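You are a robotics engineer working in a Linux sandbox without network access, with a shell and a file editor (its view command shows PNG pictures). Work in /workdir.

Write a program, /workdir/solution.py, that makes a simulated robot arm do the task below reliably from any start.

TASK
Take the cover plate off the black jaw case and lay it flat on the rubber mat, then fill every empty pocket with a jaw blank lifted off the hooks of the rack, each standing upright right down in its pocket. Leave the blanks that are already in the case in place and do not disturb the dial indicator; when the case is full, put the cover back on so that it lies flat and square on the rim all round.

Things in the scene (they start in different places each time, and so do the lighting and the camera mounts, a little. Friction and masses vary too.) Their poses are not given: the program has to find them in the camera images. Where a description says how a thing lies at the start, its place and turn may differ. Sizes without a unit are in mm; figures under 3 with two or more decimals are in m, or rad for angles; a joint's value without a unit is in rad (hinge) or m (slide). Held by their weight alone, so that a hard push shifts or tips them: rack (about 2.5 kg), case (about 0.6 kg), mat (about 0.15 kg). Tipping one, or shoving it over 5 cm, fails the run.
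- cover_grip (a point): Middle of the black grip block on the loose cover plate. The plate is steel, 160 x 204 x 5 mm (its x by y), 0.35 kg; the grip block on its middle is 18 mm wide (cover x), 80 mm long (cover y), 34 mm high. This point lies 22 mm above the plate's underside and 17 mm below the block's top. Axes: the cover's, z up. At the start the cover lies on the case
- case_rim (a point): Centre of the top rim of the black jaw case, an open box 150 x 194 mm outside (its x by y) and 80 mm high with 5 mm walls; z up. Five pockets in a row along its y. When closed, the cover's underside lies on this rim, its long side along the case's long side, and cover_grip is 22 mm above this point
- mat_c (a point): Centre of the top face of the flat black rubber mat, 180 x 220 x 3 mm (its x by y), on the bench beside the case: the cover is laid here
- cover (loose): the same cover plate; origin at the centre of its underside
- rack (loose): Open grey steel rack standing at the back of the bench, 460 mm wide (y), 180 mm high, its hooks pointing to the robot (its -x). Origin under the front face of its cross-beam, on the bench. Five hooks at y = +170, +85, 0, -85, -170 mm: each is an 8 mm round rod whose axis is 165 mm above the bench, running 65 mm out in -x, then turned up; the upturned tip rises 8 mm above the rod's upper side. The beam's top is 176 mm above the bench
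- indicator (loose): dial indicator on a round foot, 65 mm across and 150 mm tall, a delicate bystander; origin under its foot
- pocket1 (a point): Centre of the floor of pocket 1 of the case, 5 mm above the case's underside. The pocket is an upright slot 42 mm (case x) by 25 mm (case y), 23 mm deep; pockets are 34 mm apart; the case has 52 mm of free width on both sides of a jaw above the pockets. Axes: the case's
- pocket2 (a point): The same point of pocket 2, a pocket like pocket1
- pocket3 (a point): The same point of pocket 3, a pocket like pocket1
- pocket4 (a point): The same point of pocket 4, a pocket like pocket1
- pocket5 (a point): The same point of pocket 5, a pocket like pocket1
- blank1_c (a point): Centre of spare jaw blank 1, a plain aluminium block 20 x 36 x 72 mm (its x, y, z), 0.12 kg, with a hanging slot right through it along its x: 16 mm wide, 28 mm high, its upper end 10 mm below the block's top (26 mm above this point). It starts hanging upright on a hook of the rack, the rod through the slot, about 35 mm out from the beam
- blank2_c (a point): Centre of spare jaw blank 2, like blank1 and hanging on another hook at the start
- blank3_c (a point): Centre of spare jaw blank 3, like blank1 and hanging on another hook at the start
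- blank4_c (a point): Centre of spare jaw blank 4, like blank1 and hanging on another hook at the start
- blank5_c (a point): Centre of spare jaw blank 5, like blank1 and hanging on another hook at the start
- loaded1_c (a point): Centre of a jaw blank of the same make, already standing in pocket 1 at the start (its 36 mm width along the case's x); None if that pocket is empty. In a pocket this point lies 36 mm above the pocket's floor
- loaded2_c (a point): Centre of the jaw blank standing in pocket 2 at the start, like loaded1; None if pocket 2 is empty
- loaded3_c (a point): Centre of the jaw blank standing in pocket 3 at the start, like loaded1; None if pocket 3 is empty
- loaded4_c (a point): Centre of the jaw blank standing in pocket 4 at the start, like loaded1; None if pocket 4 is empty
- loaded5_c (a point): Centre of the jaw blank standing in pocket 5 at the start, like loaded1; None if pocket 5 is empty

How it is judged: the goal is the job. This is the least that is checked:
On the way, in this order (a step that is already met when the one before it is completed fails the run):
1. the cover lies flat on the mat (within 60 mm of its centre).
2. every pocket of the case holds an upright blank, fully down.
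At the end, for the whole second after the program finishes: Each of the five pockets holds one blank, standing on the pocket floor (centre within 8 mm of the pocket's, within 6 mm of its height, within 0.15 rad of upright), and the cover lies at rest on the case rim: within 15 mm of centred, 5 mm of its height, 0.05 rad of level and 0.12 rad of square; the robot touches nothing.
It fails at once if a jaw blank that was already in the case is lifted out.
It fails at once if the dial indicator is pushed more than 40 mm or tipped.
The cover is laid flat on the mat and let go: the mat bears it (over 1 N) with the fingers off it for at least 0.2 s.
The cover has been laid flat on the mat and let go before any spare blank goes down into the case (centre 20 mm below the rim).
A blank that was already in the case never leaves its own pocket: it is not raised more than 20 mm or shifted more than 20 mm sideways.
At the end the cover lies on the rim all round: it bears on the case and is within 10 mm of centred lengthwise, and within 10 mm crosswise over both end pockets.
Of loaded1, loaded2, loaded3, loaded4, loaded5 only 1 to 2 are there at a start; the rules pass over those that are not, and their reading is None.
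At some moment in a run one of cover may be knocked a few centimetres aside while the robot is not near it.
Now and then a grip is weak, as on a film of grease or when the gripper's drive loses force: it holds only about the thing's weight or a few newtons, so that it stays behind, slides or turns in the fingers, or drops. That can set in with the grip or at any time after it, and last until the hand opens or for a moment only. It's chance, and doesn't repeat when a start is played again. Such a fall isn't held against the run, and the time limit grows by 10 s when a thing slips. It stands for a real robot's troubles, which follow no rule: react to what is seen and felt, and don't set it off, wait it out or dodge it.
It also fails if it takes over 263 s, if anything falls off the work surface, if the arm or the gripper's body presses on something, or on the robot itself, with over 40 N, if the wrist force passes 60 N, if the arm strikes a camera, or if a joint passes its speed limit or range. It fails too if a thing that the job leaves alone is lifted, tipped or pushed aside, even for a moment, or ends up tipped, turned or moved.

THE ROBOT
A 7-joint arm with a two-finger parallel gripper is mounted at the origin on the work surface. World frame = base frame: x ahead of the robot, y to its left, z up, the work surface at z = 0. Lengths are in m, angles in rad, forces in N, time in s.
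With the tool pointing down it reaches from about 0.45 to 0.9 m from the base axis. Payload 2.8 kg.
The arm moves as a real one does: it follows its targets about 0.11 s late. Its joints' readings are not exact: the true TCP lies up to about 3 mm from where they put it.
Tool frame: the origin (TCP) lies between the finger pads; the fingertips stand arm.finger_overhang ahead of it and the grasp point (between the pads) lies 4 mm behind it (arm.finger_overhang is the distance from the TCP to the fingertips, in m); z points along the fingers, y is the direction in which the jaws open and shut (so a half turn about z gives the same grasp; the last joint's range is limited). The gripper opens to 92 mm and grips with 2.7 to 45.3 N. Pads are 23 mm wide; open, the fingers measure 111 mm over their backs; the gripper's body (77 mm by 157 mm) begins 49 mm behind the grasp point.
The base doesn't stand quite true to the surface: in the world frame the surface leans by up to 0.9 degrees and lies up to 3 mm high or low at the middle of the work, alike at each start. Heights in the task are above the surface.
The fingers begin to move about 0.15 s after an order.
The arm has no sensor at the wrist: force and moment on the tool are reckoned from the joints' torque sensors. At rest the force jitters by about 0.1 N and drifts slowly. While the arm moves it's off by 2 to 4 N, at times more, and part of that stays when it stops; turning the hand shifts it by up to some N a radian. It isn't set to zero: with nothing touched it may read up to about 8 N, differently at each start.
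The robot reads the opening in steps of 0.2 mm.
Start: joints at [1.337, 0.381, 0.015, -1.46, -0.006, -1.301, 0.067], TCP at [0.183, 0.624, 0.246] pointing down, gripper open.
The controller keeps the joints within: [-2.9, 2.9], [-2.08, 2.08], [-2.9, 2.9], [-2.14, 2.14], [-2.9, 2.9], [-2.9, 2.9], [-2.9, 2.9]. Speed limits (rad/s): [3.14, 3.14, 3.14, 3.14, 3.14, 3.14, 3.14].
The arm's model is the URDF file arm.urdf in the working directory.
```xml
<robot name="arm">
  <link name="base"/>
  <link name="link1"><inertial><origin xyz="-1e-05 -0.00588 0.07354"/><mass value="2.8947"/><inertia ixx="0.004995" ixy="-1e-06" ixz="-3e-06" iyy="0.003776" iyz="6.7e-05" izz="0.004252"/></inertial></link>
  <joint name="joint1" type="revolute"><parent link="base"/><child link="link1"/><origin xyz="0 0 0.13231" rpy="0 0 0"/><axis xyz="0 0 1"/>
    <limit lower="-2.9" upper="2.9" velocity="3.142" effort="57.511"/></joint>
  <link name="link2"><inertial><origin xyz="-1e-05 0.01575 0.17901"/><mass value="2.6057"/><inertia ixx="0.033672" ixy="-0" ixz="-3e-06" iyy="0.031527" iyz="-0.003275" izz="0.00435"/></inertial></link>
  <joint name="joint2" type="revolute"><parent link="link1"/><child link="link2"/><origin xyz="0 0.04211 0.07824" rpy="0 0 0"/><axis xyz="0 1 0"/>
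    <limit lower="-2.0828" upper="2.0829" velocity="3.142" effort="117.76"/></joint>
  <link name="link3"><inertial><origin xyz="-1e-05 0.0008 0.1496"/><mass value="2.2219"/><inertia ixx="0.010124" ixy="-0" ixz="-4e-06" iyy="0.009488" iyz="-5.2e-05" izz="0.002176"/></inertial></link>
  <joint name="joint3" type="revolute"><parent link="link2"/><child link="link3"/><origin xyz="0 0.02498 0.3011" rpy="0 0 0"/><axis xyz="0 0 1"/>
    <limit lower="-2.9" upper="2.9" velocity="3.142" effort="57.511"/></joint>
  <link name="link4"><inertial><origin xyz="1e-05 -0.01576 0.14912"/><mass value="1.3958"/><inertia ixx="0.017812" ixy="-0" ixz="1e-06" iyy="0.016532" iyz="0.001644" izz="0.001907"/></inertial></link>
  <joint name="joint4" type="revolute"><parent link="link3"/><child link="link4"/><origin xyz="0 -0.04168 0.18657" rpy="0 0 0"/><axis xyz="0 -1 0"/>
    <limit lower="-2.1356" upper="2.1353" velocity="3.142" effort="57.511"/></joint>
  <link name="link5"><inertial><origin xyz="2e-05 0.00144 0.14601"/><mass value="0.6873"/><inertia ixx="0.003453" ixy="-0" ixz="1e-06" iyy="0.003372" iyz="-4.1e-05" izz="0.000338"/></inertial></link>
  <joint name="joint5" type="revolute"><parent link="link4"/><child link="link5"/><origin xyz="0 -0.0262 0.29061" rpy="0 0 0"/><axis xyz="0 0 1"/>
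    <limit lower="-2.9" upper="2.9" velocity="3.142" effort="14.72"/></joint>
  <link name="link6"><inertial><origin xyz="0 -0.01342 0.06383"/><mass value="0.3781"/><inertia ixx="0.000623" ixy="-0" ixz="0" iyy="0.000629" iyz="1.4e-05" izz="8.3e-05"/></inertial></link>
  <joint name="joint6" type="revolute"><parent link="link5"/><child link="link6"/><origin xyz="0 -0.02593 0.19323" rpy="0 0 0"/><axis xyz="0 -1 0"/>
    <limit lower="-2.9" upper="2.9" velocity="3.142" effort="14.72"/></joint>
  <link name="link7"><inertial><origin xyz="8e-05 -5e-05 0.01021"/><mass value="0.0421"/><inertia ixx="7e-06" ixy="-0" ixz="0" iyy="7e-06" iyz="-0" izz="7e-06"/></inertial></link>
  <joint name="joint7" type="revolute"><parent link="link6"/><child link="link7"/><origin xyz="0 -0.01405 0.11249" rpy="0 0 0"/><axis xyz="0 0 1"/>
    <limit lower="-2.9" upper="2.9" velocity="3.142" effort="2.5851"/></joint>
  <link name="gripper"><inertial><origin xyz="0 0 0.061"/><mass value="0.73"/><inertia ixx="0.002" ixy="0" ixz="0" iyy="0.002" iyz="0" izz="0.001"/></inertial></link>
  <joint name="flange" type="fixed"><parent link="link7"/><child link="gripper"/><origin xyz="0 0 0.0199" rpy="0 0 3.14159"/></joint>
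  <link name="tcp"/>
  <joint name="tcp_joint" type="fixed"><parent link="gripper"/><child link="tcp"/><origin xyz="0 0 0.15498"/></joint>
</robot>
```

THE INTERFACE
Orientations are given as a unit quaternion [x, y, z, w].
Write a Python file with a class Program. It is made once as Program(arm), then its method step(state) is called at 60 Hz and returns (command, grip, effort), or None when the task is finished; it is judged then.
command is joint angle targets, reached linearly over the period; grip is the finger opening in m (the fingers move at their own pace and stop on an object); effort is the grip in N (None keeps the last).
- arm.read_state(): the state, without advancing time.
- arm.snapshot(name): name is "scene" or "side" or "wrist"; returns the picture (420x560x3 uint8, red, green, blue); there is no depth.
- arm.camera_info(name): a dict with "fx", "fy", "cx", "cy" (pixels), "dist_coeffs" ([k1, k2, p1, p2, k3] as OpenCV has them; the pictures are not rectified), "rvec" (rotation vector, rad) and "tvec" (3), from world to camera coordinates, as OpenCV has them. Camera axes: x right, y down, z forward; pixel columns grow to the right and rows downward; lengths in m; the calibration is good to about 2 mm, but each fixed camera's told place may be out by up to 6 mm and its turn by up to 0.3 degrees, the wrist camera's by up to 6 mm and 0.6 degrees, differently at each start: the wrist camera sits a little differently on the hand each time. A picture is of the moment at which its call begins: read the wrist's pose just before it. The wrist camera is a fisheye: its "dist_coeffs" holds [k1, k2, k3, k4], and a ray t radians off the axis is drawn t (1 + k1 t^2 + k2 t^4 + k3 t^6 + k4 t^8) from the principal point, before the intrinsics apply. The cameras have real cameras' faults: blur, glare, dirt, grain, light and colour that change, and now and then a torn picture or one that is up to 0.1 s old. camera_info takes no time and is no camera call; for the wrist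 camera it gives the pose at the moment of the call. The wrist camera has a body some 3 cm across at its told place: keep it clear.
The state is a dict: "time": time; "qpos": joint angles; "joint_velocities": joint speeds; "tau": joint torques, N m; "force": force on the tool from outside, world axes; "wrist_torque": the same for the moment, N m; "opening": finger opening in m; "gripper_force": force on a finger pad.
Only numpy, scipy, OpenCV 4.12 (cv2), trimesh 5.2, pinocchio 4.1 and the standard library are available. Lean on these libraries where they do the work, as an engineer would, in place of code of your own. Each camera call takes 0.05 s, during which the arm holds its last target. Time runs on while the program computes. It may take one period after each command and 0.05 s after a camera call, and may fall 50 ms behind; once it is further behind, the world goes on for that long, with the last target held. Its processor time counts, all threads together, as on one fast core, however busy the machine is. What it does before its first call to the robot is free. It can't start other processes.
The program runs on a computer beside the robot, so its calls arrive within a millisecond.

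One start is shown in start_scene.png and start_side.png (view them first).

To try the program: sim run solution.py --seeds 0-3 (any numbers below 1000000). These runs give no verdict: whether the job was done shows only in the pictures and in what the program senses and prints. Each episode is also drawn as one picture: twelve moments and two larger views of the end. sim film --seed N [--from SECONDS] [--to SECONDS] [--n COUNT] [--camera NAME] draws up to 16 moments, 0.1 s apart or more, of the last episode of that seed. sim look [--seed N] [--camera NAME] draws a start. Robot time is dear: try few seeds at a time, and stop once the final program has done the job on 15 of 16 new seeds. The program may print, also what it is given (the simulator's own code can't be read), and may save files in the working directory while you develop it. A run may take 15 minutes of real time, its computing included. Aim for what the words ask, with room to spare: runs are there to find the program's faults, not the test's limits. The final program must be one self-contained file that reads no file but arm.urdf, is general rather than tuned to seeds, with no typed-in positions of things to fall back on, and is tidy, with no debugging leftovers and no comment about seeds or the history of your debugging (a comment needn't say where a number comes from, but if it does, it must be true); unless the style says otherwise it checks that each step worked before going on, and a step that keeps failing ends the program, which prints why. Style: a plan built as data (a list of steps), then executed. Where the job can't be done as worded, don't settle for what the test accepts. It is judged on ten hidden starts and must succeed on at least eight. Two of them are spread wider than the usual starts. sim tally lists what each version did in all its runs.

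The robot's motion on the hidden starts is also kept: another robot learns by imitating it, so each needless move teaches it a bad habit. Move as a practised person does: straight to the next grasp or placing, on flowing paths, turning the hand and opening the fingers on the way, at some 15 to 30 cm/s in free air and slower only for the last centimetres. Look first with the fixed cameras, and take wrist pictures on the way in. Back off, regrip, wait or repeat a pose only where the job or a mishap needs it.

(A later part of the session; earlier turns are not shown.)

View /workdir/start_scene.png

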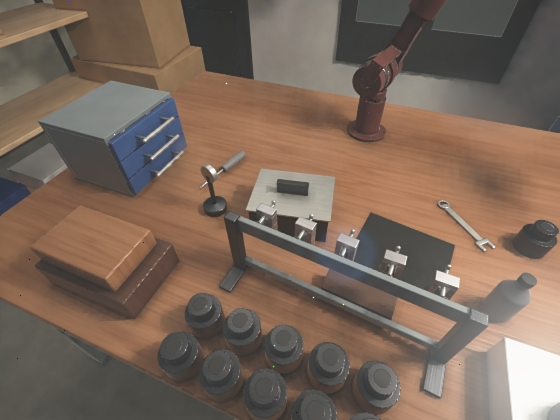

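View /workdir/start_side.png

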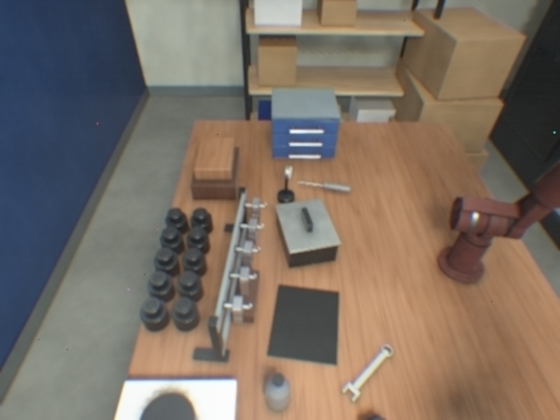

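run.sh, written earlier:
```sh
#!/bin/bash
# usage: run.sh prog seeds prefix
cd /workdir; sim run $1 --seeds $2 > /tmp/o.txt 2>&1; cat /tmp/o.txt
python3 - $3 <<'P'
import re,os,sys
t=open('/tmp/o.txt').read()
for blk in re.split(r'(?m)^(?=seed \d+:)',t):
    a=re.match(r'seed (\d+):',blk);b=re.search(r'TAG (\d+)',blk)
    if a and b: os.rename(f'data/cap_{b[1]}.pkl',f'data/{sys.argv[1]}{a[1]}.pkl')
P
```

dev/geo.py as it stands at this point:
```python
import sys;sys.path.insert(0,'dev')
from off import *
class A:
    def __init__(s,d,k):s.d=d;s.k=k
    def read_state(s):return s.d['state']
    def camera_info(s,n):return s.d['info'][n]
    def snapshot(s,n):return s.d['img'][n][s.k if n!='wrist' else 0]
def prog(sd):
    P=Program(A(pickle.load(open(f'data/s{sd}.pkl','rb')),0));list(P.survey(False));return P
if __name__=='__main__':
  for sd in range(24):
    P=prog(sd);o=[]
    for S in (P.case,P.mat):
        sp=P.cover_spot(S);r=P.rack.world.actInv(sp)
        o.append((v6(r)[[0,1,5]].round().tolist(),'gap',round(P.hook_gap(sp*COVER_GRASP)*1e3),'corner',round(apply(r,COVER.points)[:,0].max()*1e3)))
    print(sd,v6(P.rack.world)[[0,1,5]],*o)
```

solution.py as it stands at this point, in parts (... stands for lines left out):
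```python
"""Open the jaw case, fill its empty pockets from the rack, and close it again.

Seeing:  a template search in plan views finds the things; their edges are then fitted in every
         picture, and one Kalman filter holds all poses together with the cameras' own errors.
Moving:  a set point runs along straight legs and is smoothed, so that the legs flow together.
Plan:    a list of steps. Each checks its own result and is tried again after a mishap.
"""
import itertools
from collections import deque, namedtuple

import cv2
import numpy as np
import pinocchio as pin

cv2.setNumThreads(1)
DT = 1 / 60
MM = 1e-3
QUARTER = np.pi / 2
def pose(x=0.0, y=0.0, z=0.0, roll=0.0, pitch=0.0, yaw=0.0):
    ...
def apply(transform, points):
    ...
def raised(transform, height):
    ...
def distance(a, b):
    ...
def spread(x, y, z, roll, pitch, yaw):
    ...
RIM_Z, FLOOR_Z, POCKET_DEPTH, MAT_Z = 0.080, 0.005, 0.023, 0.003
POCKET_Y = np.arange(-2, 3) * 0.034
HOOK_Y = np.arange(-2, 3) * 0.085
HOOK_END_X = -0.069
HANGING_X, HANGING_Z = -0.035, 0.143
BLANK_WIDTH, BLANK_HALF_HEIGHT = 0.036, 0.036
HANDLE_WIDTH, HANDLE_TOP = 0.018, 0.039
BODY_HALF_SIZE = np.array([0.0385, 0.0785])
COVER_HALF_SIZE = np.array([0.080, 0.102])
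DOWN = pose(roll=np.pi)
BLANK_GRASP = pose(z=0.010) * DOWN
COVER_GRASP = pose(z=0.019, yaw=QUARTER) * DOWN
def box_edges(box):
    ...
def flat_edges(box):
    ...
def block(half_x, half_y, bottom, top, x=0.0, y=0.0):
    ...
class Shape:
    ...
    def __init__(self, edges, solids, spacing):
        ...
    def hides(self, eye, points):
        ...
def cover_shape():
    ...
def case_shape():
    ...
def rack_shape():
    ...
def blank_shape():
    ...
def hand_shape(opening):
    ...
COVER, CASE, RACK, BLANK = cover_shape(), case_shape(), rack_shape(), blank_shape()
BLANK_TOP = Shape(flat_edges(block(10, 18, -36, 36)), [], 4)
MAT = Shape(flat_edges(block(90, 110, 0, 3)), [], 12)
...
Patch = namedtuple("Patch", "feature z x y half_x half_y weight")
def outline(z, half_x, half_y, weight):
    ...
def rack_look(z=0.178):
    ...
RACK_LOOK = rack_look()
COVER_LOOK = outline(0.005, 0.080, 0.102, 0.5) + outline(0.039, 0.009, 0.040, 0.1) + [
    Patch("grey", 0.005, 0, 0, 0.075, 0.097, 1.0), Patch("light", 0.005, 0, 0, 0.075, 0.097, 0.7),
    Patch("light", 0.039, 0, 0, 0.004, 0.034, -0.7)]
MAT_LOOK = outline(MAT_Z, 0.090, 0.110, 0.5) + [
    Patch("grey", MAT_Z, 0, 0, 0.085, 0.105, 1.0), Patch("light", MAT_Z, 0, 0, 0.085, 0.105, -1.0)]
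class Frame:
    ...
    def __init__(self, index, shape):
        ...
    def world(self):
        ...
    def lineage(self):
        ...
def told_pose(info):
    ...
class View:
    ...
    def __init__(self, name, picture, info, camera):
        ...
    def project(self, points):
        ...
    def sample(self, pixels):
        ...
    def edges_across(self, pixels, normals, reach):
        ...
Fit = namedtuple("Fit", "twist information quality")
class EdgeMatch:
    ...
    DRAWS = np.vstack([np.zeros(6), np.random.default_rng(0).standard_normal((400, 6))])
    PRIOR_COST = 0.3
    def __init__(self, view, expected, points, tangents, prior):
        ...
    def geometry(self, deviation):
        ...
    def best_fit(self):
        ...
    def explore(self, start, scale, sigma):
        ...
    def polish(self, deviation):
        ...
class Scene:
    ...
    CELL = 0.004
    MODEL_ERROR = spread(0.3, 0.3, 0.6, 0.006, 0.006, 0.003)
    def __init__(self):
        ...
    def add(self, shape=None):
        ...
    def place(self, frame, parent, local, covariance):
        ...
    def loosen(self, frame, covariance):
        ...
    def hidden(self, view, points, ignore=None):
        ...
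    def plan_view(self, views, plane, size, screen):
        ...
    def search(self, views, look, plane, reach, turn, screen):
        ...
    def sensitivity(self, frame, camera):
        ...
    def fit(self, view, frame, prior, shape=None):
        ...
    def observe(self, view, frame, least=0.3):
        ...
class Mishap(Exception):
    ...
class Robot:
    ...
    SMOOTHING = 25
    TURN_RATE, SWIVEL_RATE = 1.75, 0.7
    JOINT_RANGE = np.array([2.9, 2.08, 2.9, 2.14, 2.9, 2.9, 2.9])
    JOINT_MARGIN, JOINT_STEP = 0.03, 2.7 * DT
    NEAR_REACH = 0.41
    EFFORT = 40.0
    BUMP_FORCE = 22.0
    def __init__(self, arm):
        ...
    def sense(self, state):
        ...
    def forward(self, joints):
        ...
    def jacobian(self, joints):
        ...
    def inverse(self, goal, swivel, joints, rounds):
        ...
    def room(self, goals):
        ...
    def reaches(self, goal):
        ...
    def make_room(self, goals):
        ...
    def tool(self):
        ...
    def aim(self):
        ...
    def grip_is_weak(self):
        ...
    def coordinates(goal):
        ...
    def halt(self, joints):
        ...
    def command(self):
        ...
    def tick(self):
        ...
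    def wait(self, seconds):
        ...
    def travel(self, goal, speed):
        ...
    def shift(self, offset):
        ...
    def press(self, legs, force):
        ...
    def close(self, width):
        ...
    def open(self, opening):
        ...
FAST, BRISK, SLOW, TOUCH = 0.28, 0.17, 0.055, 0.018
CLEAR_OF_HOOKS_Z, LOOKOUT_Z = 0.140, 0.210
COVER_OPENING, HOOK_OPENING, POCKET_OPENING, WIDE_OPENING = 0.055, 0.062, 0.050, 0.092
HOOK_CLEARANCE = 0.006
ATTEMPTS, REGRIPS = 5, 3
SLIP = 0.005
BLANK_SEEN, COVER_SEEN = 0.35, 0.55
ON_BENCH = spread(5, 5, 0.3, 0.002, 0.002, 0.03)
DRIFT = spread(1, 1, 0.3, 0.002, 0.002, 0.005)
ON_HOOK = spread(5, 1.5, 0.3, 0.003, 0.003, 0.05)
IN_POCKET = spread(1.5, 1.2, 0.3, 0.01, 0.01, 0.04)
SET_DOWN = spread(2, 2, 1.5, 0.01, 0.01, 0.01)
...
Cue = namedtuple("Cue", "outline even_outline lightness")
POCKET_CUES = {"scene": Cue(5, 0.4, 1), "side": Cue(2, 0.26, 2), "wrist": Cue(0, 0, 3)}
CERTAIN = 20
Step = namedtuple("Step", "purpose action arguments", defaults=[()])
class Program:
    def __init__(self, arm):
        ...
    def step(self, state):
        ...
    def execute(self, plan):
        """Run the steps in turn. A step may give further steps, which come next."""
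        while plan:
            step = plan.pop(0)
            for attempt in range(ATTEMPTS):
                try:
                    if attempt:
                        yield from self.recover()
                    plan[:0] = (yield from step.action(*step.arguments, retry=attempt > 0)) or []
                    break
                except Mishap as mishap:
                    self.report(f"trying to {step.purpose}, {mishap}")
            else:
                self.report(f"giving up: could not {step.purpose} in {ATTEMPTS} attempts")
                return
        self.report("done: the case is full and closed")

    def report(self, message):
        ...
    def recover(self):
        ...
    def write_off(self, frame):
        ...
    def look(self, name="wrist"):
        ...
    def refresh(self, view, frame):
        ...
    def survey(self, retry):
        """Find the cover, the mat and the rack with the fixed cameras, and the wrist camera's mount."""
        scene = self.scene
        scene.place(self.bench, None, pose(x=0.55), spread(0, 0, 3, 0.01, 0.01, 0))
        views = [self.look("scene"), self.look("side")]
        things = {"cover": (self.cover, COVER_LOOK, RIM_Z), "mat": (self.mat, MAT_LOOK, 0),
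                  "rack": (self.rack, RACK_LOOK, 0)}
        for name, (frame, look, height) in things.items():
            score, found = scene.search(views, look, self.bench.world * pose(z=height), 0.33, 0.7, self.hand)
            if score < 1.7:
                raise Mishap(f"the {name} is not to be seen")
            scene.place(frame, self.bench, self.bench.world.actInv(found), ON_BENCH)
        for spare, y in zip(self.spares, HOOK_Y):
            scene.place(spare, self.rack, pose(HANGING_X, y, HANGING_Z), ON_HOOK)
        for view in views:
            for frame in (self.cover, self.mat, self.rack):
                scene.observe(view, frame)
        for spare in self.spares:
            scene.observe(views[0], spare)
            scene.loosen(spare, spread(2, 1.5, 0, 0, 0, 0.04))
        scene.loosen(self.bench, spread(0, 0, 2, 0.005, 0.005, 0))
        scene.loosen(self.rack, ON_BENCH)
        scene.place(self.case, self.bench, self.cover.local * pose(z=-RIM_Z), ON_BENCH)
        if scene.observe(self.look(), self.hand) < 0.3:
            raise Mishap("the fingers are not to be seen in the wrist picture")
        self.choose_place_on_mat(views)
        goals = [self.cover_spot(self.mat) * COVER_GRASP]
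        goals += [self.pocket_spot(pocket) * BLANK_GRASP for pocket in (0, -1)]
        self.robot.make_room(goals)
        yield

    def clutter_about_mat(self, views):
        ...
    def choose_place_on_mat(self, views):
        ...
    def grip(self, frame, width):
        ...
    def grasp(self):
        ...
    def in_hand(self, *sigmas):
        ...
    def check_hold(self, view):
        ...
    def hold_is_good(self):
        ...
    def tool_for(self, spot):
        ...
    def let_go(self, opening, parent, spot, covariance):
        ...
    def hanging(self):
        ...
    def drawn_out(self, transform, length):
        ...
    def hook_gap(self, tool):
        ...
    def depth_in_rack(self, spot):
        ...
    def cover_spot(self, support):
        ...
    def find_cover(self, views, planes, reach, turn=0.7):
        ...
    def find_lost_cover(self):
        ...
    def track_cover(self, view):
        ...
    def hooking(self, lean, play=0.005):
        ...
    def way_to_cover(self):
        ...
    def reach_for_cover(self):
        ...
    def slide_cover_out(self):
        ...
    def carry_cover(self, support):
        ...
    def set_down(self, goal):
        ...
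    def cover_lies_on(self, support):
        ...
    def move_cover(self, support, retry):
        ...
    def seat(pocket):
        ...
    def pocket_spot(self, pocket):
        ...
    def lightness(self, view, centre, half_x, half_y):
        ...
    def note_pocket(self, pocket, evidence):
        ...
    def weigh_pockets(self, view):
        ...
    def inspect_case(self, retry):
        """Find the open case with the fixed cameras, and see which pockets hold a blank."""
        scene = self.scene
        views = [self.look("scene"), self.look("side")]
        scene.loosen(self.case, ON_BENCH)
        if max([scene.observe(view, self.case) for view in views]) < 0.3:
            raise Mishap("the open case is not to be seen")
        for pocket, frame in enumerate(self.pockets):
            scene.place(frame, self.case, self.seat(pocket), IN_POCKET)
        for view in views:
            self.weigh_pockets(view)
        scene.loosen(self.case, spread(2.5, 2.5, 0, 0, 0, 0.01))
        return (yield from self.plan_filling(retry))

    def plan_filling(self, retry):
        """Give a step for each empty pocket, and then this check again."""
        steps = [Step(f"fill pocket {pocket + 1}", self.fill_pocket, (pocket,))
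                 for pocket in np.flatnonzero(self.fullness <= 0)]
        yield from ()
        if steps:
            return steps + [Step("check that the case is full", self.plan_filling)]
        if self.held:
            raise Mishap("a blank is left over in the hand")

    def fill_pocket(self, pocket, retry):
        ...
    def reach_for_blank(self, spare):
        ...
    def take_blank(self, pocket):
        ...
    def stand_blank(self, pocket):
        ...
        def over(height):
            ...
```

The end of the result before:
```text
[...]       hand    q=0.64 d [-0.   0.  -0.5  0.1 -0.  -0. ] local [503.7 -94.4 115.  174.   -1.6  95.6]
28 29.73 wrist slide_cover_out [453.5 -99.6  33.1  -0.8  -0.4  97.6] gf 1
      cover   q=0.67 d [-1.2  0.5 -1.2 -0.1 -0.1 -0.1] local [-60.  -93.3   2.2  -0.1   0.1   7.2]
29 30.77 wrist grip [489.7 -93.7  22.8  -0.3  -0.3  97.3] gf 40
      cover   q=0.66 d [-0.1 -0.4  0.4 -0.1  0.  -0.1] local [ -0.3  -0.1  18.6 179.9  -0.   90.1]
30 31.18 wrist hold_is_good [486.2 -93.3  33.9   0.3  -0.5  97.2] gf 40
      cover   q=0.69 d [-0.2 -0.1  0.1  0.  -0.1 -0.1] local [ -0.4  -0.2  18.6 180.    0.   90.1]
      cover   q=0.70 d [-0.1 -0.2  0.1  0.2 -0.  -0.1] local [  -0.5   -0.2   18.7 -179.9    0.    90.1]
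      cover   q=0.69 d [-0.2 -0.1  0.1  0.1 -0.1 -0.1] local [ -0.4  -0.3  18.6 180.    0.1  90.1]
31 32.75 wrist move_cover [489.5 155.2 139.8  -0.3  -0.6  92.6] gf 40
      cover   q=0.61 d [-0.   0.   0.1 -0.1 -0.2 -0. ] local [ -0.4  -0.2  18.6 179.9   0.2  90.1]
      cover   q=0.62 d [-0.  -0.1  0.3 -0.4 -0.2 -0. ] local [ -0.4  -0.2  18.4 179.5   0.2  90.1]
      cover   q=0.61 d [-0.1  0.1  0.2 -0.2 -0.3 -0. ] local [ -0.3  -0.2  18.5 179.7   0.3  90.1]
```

```bash
cd /workdir && cat dev/wstat.py; python3 - <<'E'
import pickle,numpy as np,itertools
for sd in range(22):
    d=pickle.load(open(f'data/r{sd}.pkl','rb'));L=d['log']
    t=np.array([l['st']['time'] for l in L]);gf=np.array([l['st']['gripper_force'] for l in L]);h=np.array([l['held'] or 0 for l in L]);z=np.array([l['T'][2,3] for l in L])
    n=0
    for k,g in itertools.groupby(range(len(L)),key=lambda i:h[i]):
        g=list(g)
        if not k: continue
        n+=1;w=[i for i in g[3:] if gf[i]<36]
        if w: print(sd,'cover' if k<.02 else 'blank','onset %.2f end %.2f of %.2f'%(t[w[0]]-t[g[0]],t[w[-1]]-t[g[0]],t[g[-1]]-t[g[0]]),'min gf %.1f'%gf[w].min(),'z %.0f'%(z[w[0]]*1e3))
E
```

```text
import sys,pickle,numpy as np
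for sd in sys.argv[1:]:
    d=pickle.load(open(f'data/r{sd}.pkl','rb'));L=d['log'];t=np.array([l['st']['time'] for l in L]);gf=np.array([l['st']['gripper_force'] for l in L]);h=np.array([l['held'] or 0 for l in L])
    out=[]
    e=np.flatnonzero(np.diff((h>0).astype(int)))
    for a,b in zip(e[::2],e[1::2]):
        w=np.flatnonzero(gf[a+2:b]<30)+a+2
        if len(w): out.append('%s t=%.1f hold %.1f weak %.2f..%.2f min %.0f'%('cover' if h[a+1]<.02 else 'blank',t[a],t[b]-t[a],t[w[0]]-t[a],t[w[-1]]-t[a],gf[w].min()))
    v=np.abs([l['st']['joint_velocities'] for l in L]);i=np.unravel_index(v.argmax(),v.shape)
    q=np.abs([l['q'] for l in L]).max(0)
    ev=[n for n in d['notes'] if n[1]=='pockets']
    print(sd,out,'vmax j%d %.2f at %.1f'%(i[1]+1,v.max(),t[i[0]]),'q3,4,7',q[[2,3,6]].round(2),'\n    ',np.round(np.sum([n[3] for n in ev[:2]],0),1),[np.round(n[3],1).tolist() for n in ev[2:4]])
2 blank onset 0.20 end 0.38 of 3.30 min gf 6.8 z 155
2 cover onset 0.17 end 1.50 of 1.50 min gf 8.3 z 22
3 cover onset 0.20 end 1.48 of 1.48 min gf 10.8 z 98
8 blank onset 0.72 end 0.82 of 3.55 min gf 8.4 z 170
9 cover onset 0.17 end 1.37 of 1.37 min gf 9.3 z 102
9 blank onset 1.68 end 1.82 of 3.52 min gf 10.4 z 168
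10 blank onset 0.22 end 1.33 of 1.33 min gf 19.4 z 154
10 blank onset 0.20 end 1.33 of 1.33 min gf 19.3 z 154
10 blank onset 0.20 end 1.33 of 1.33 min gf 18.0 z 152
11 blank onset 0.22 end 0.38 of 3.65 min gf 8.8 z 156
12 blank onset 2.88 end 2.97 of 3.45 min gf 7.5 z 83
12 cover onset 0.42 end 0.42 of 2.98 min gf 33.9 z 35
20 blank onset 0.40 end 0.48 of 1.12 min gf 7.9 z 158
```

```bash
cd /workdir && cat > dev/drop.sh <<'E'
#!/bin/bash
# usage: drop.sh seed nth_grip delay
cd /workdir; cat solution.py dev/tail.py > dev/dropper.py
cat >> dev/dropper.py <<P

_Q=Program
class Program(_Q):
    n=0;t0=None;was=None
    def step(s,st):
        r=super().step(st);h=s.robot.held_width
        if h and not s.was:
            s.n+=1
            if s.n==$2: s.t0=st['time']+$3;s.w=h
        s.was=h
        if r is not None and s.t0 and s.t0<st['time']<s.t0+0.22: r=(r[0],s.w+0.005,r[2])
        return r
P
dev/run.sh dev/dropper.py $1 r | grep -v -e TAG -e 'printed:' -e drawn
E
chmod +x dev/drop.sh; dev/drop.sh 16 2 1.3; dev/drop.sh 17 3 2.0; dev/drop.sh 19 1 0.85; ls -t pics | head -3
```

```text
seed 16: ran (67.85 s, 2.13 s of it while the program computed)
  peaks (forces smoothed over 0.04 s; joint_speed as a share of its limit): {'wrist_N': 15.6, 'joint_speed': 0.73}
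    12.5 s: trying to fill pocket 1, the thing slipped out of the fingers
    46.8 s: trying to put the cover back on the case, the cover is not where it was
    51.9 s: trying to put the cover back on the case, the cover is not where it was
    55.8 s: the grip on the cover is weak, gripping again
    58.8 s: trying to put the cover back on the case, the cover is not where it was
    62.5 s: trying to put the cover back on the case, the cover is not where it was
    66.4 s: trying to put the cover back on the case, the cover is not where it was
    66.4 s: giving up: could not put the cover back on the case in 5 attempts
1 run
seed 17: ran (40.49 s, 0.29 s of it while the program computed)
  peaks (forces smoothed over 0.04 s; joint_speed as a share of its limit): {'wrist_N': 9.24, 'joint_speed': 0.68}
    17.9 s: trying to fill pocket 3, the thing slipped out of the fingers
    39.2 s: done: the case is full and closed
1 run
seed 19: ran (46.51 s, 0.82 s of it while the program computed)
  peaks (forces smoothed over 0.04 s; joint_speed as a share of its limit): {'wrist_N': 7.2, 'joint_speed': 0.74}
    4.9 s: trying to lay the cover on the mat, the thing slipped out of the fingers
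    45.1 s: done: the case is full and closed
1 run
film_60_19.png
film_59_17.png
film_58_16.png
```

View /workdir/pics/film_58_16.png

View /workdir/pics/film_59_17.png

View /workdir/pics/film_60_19.png

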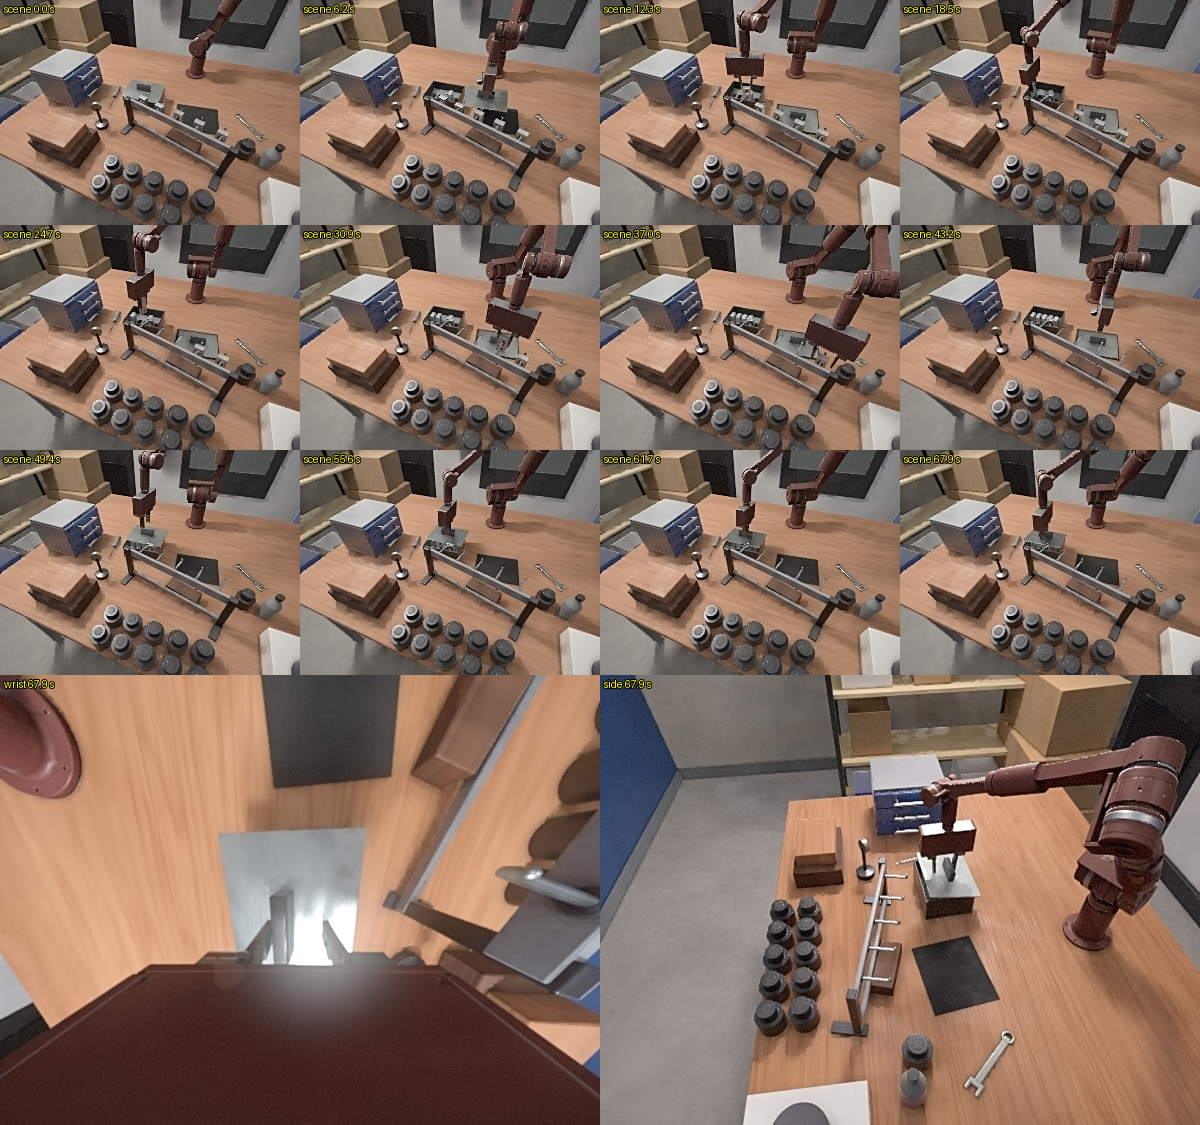

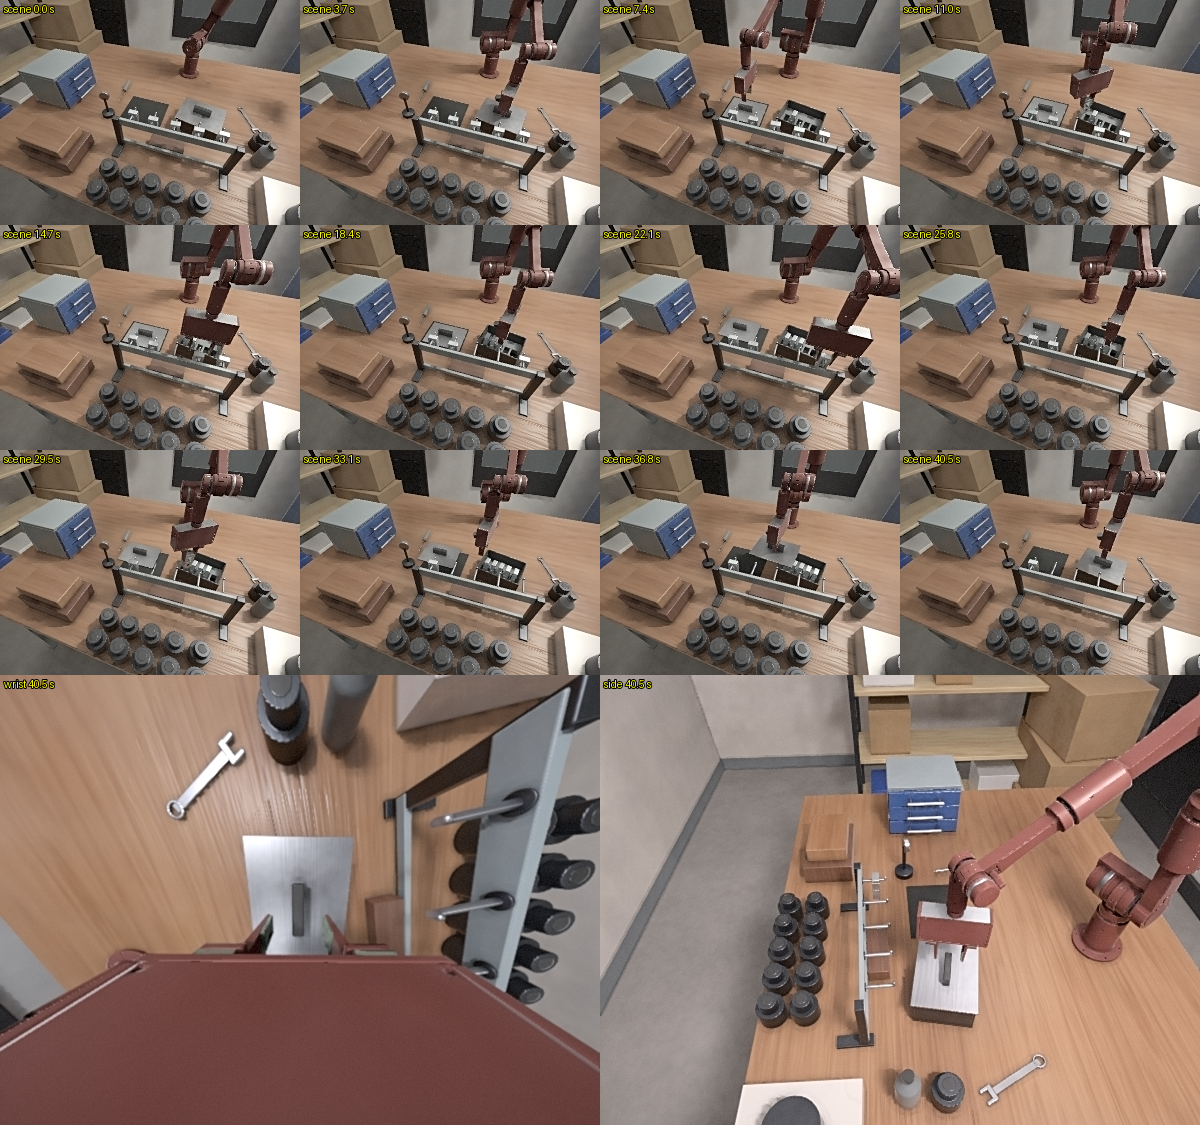

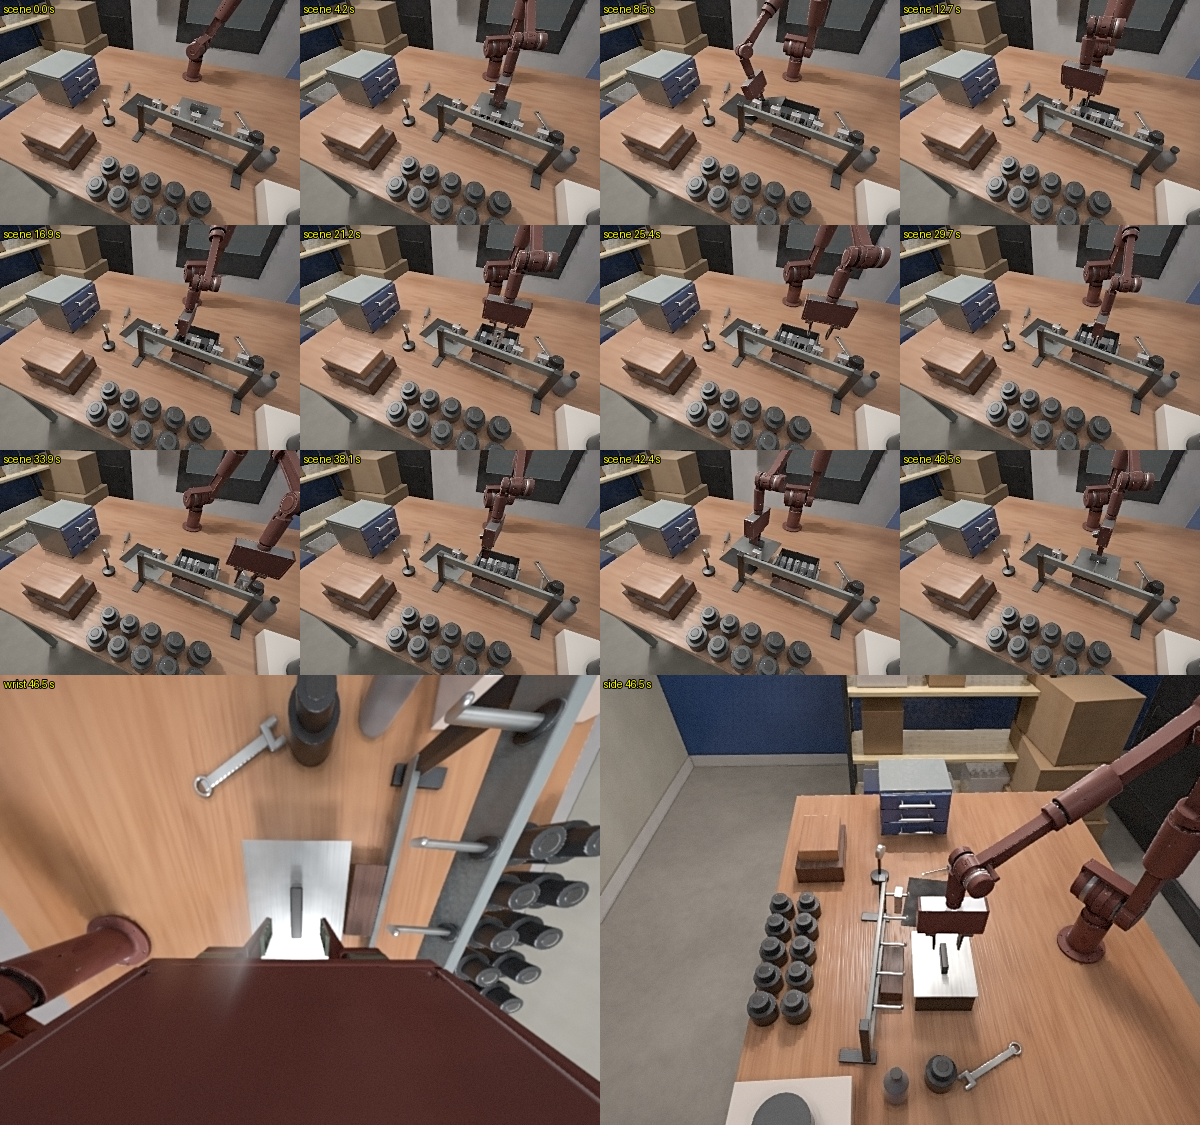

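```bash
cd /workdir && python3 dev/view.py 16 11 26 | grep -v '^      '
```

View /workdir/pics/v16.png

```text
(13.5417, 'pockets', 'scene', [-2.02, -1.76, -1.39, 0.33, -1.26])
(13.5417, 'pockets', 'wrist', [-1.2, -1.2, -1.2, 1.03, -0.65])
(17.9583, 'pockets', 'wrist', [0.0, 0.02, -1.2, 0.33, -1.2])
(24.9417, 'pockets', 'wrist', [0.0, 0.0, -0.29, -0.2, -1.2])
12 11.32 wrist hold_is_good [ 559.7 -148.2  166.     0.1    0.   -14.1] gf 40
13 13.54 scene fill_pocket [ 450.  -213.9  209.1   -0.3   -0.1   47.7] gf 0
14 13.59 wrist fill_pocket [ 449.9 -213.6  209.7   -0.2   -0.1   47.7] gf 0
15 14.89 wrist reach_for_blank [561.7 -59.7 172.1   0.2  -0.2 -11.2] gf 0
16 15.53 wrist grip [579.1 -64.7 155.3   0.2  -0.1 -11.4] gf 40
17 16.09 wrist hold_is_good [577.8 -65.7 166.8   0.2  -0.1 -11.5] gf 40
18 17.96 wrist stand_blank [ 415.  -276.7  144.4   -0.5   -0.1   93.6] gf 40
19 19.41 wrist stand_blank [ 406.1 -283.5   51.    -0.2    0.2   93.9] gf 40
20 21.88 wrist reach_for_blank [574.1  23.7 171.6   0.3  -0.2 -15. ] gf 0
21 22.51 wrist grip [592.1  19.6 156.1   0.3  -0.2 -14.8] gf 40
22 23.07 wrist hold_is_good [591.   20.7 167.5   0.2  -0.1 -14.7] gf 40
23 24.94 wrist stand_blank [ 404.8 -247.6  144.6   -0.5   -0.1   93.2] gf 40
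```

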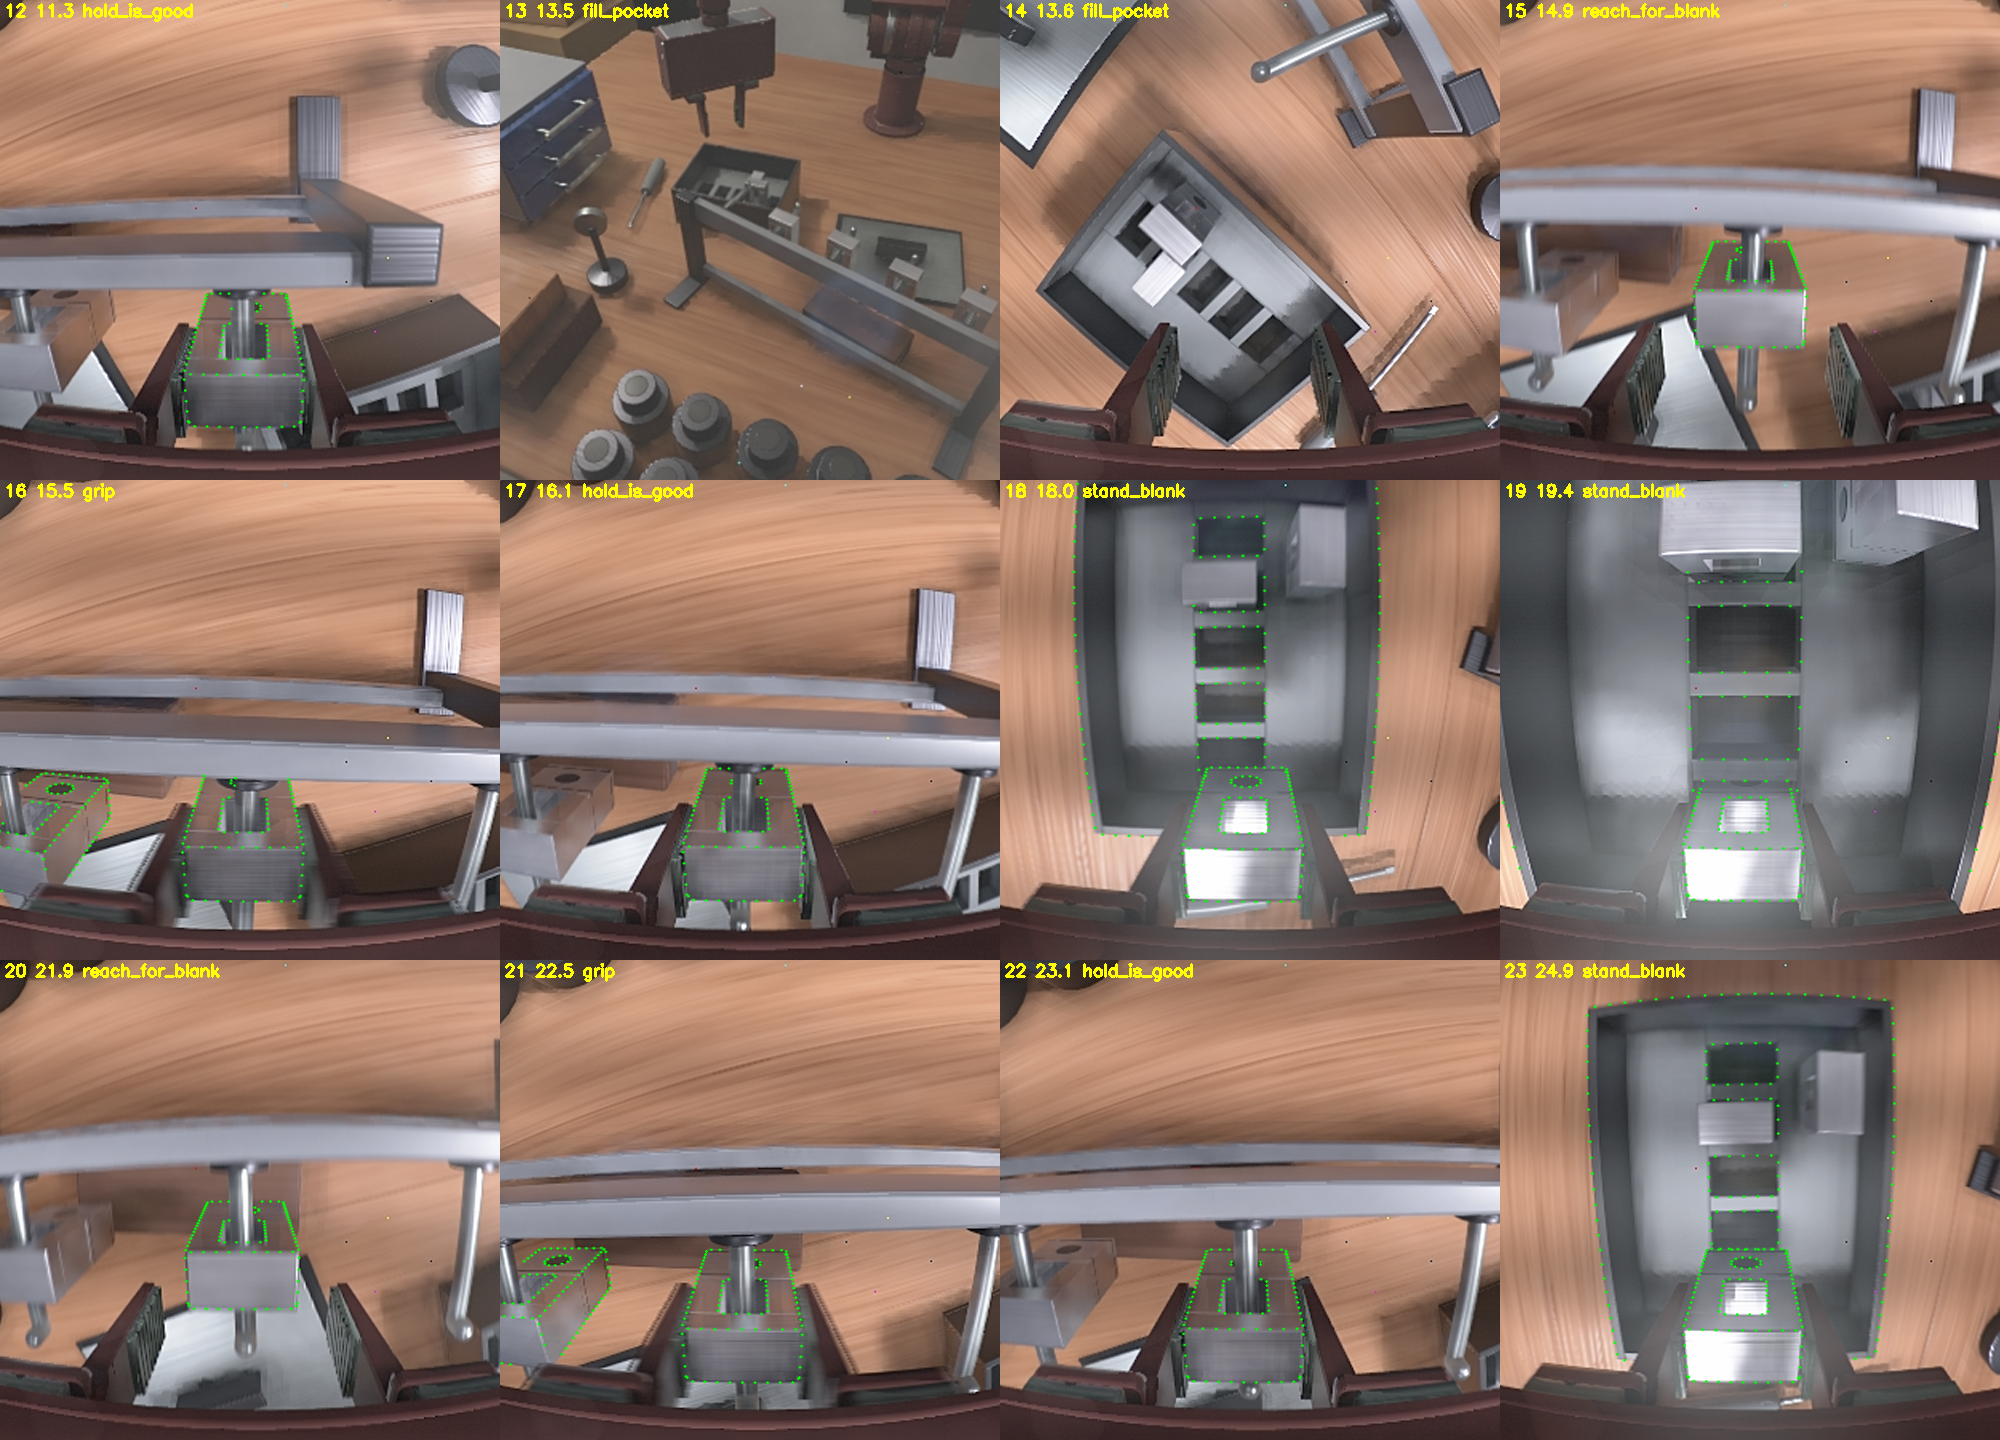

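```bash
cd /workdir && python3 - <<'E'
s=open('solution.py').read()
def rep(a,b):
    global s
    assert s.count(a)==1,(s.count(a),a)
    s=s.replace(a,b)
rep("import itertools\n","import inspect\nimport itertools\n")
rep('''                    plan[:0] = (yield from step.action(*step.arguments, retry=attempt > 0)) or []
                    break
''','''                    outcome = step.action(*step.arguments, retry=attempt > 0)
                    if inspect.isgenerator(outcome):
                        outcome = yield from outcome
                    plan[:0] = outcome or []
                    break
''')
rep('''        self.robot.make_room(goals)
        yield
''','''        self.robot.make_room(goals)
''')
rep("        return (yield from self.plan_filling(retry))\n","        return self.plan_filling(retry)\n")
rep("        yield from ()\n","")
open('solution.py','w').write(s)
E
sed -i 's/list(P.survey(False))/P.survey(False)/' dev/clut.py dev/geo.py
awk 'length>110{print FILENAME": "FNR": "length}' solution.py; python3 -m pyflakes solution.py 2>&1 | head; python3 - <<'E'
import re
s=open('/workdir/solution.py').read()
names=set(re.findall(r'def (\w+)',s))|set(re.findall(r'\b[A-Z][A-Z_]{2,}\b',s))|set(re.findall(r'self\.(\w+)',s))
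print([n for n in names if len(re.findall(r'\b'+n+r'\b',s))<2])
E
sim tally | tail -8
```

```text
solution.py: 284: 112
solution.py: 318: 114
solution.py: 917: 117
solution.py: 1001: 113
['BORDER_CONSTANT', 'LOCAL', 'INTER_LINEAR', 'MORPH_TOPHAT', 'BORDER_REPLICATE']
version 6, dev/logged.py: 8 runs, on seeds 5,9-15; peak wrist force 13 N, highest fall 2 mm, largest shift of a thing to be left alone 46 mm
version 7, dev/logged.py: 8 runs, on seeds 5,14,16-21; peak wrist force 35 N, highest fall 3 mm, largest shift of a thing to be left alone 8 mm
version 8, dev/logged.py: 1 runs, on seeds 18; peak wrist force 15 N, highest fall 0 mm, largest shift of a thing to be left alone 0 mm
version 9, dev/logged.py: 1 runs, on seeds 18; peak wrist force 8 N, highest fall 0 mm, largest shift of a thing to be left alone 0 mm
version 10, dev/dropper.py: 1 runs, on seeds 16; peak wrist force 16 N, highest fall 27 mm, largest shift of a thing to be left alone 0 mm
version 11, dev/dropper.py: 1 runs, on seeds 17; peak wrist force 9 N, highest fall 70 mm, largest shift of a thing to be left alone 0 mm
version 12, dev/dropper.py: 1 runs, on seeds 19; peak wrist force 7 N, highest fall 20 mm, largest shift of a thing to be left alone 0 mm
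The program as it stands hasn't run.
```

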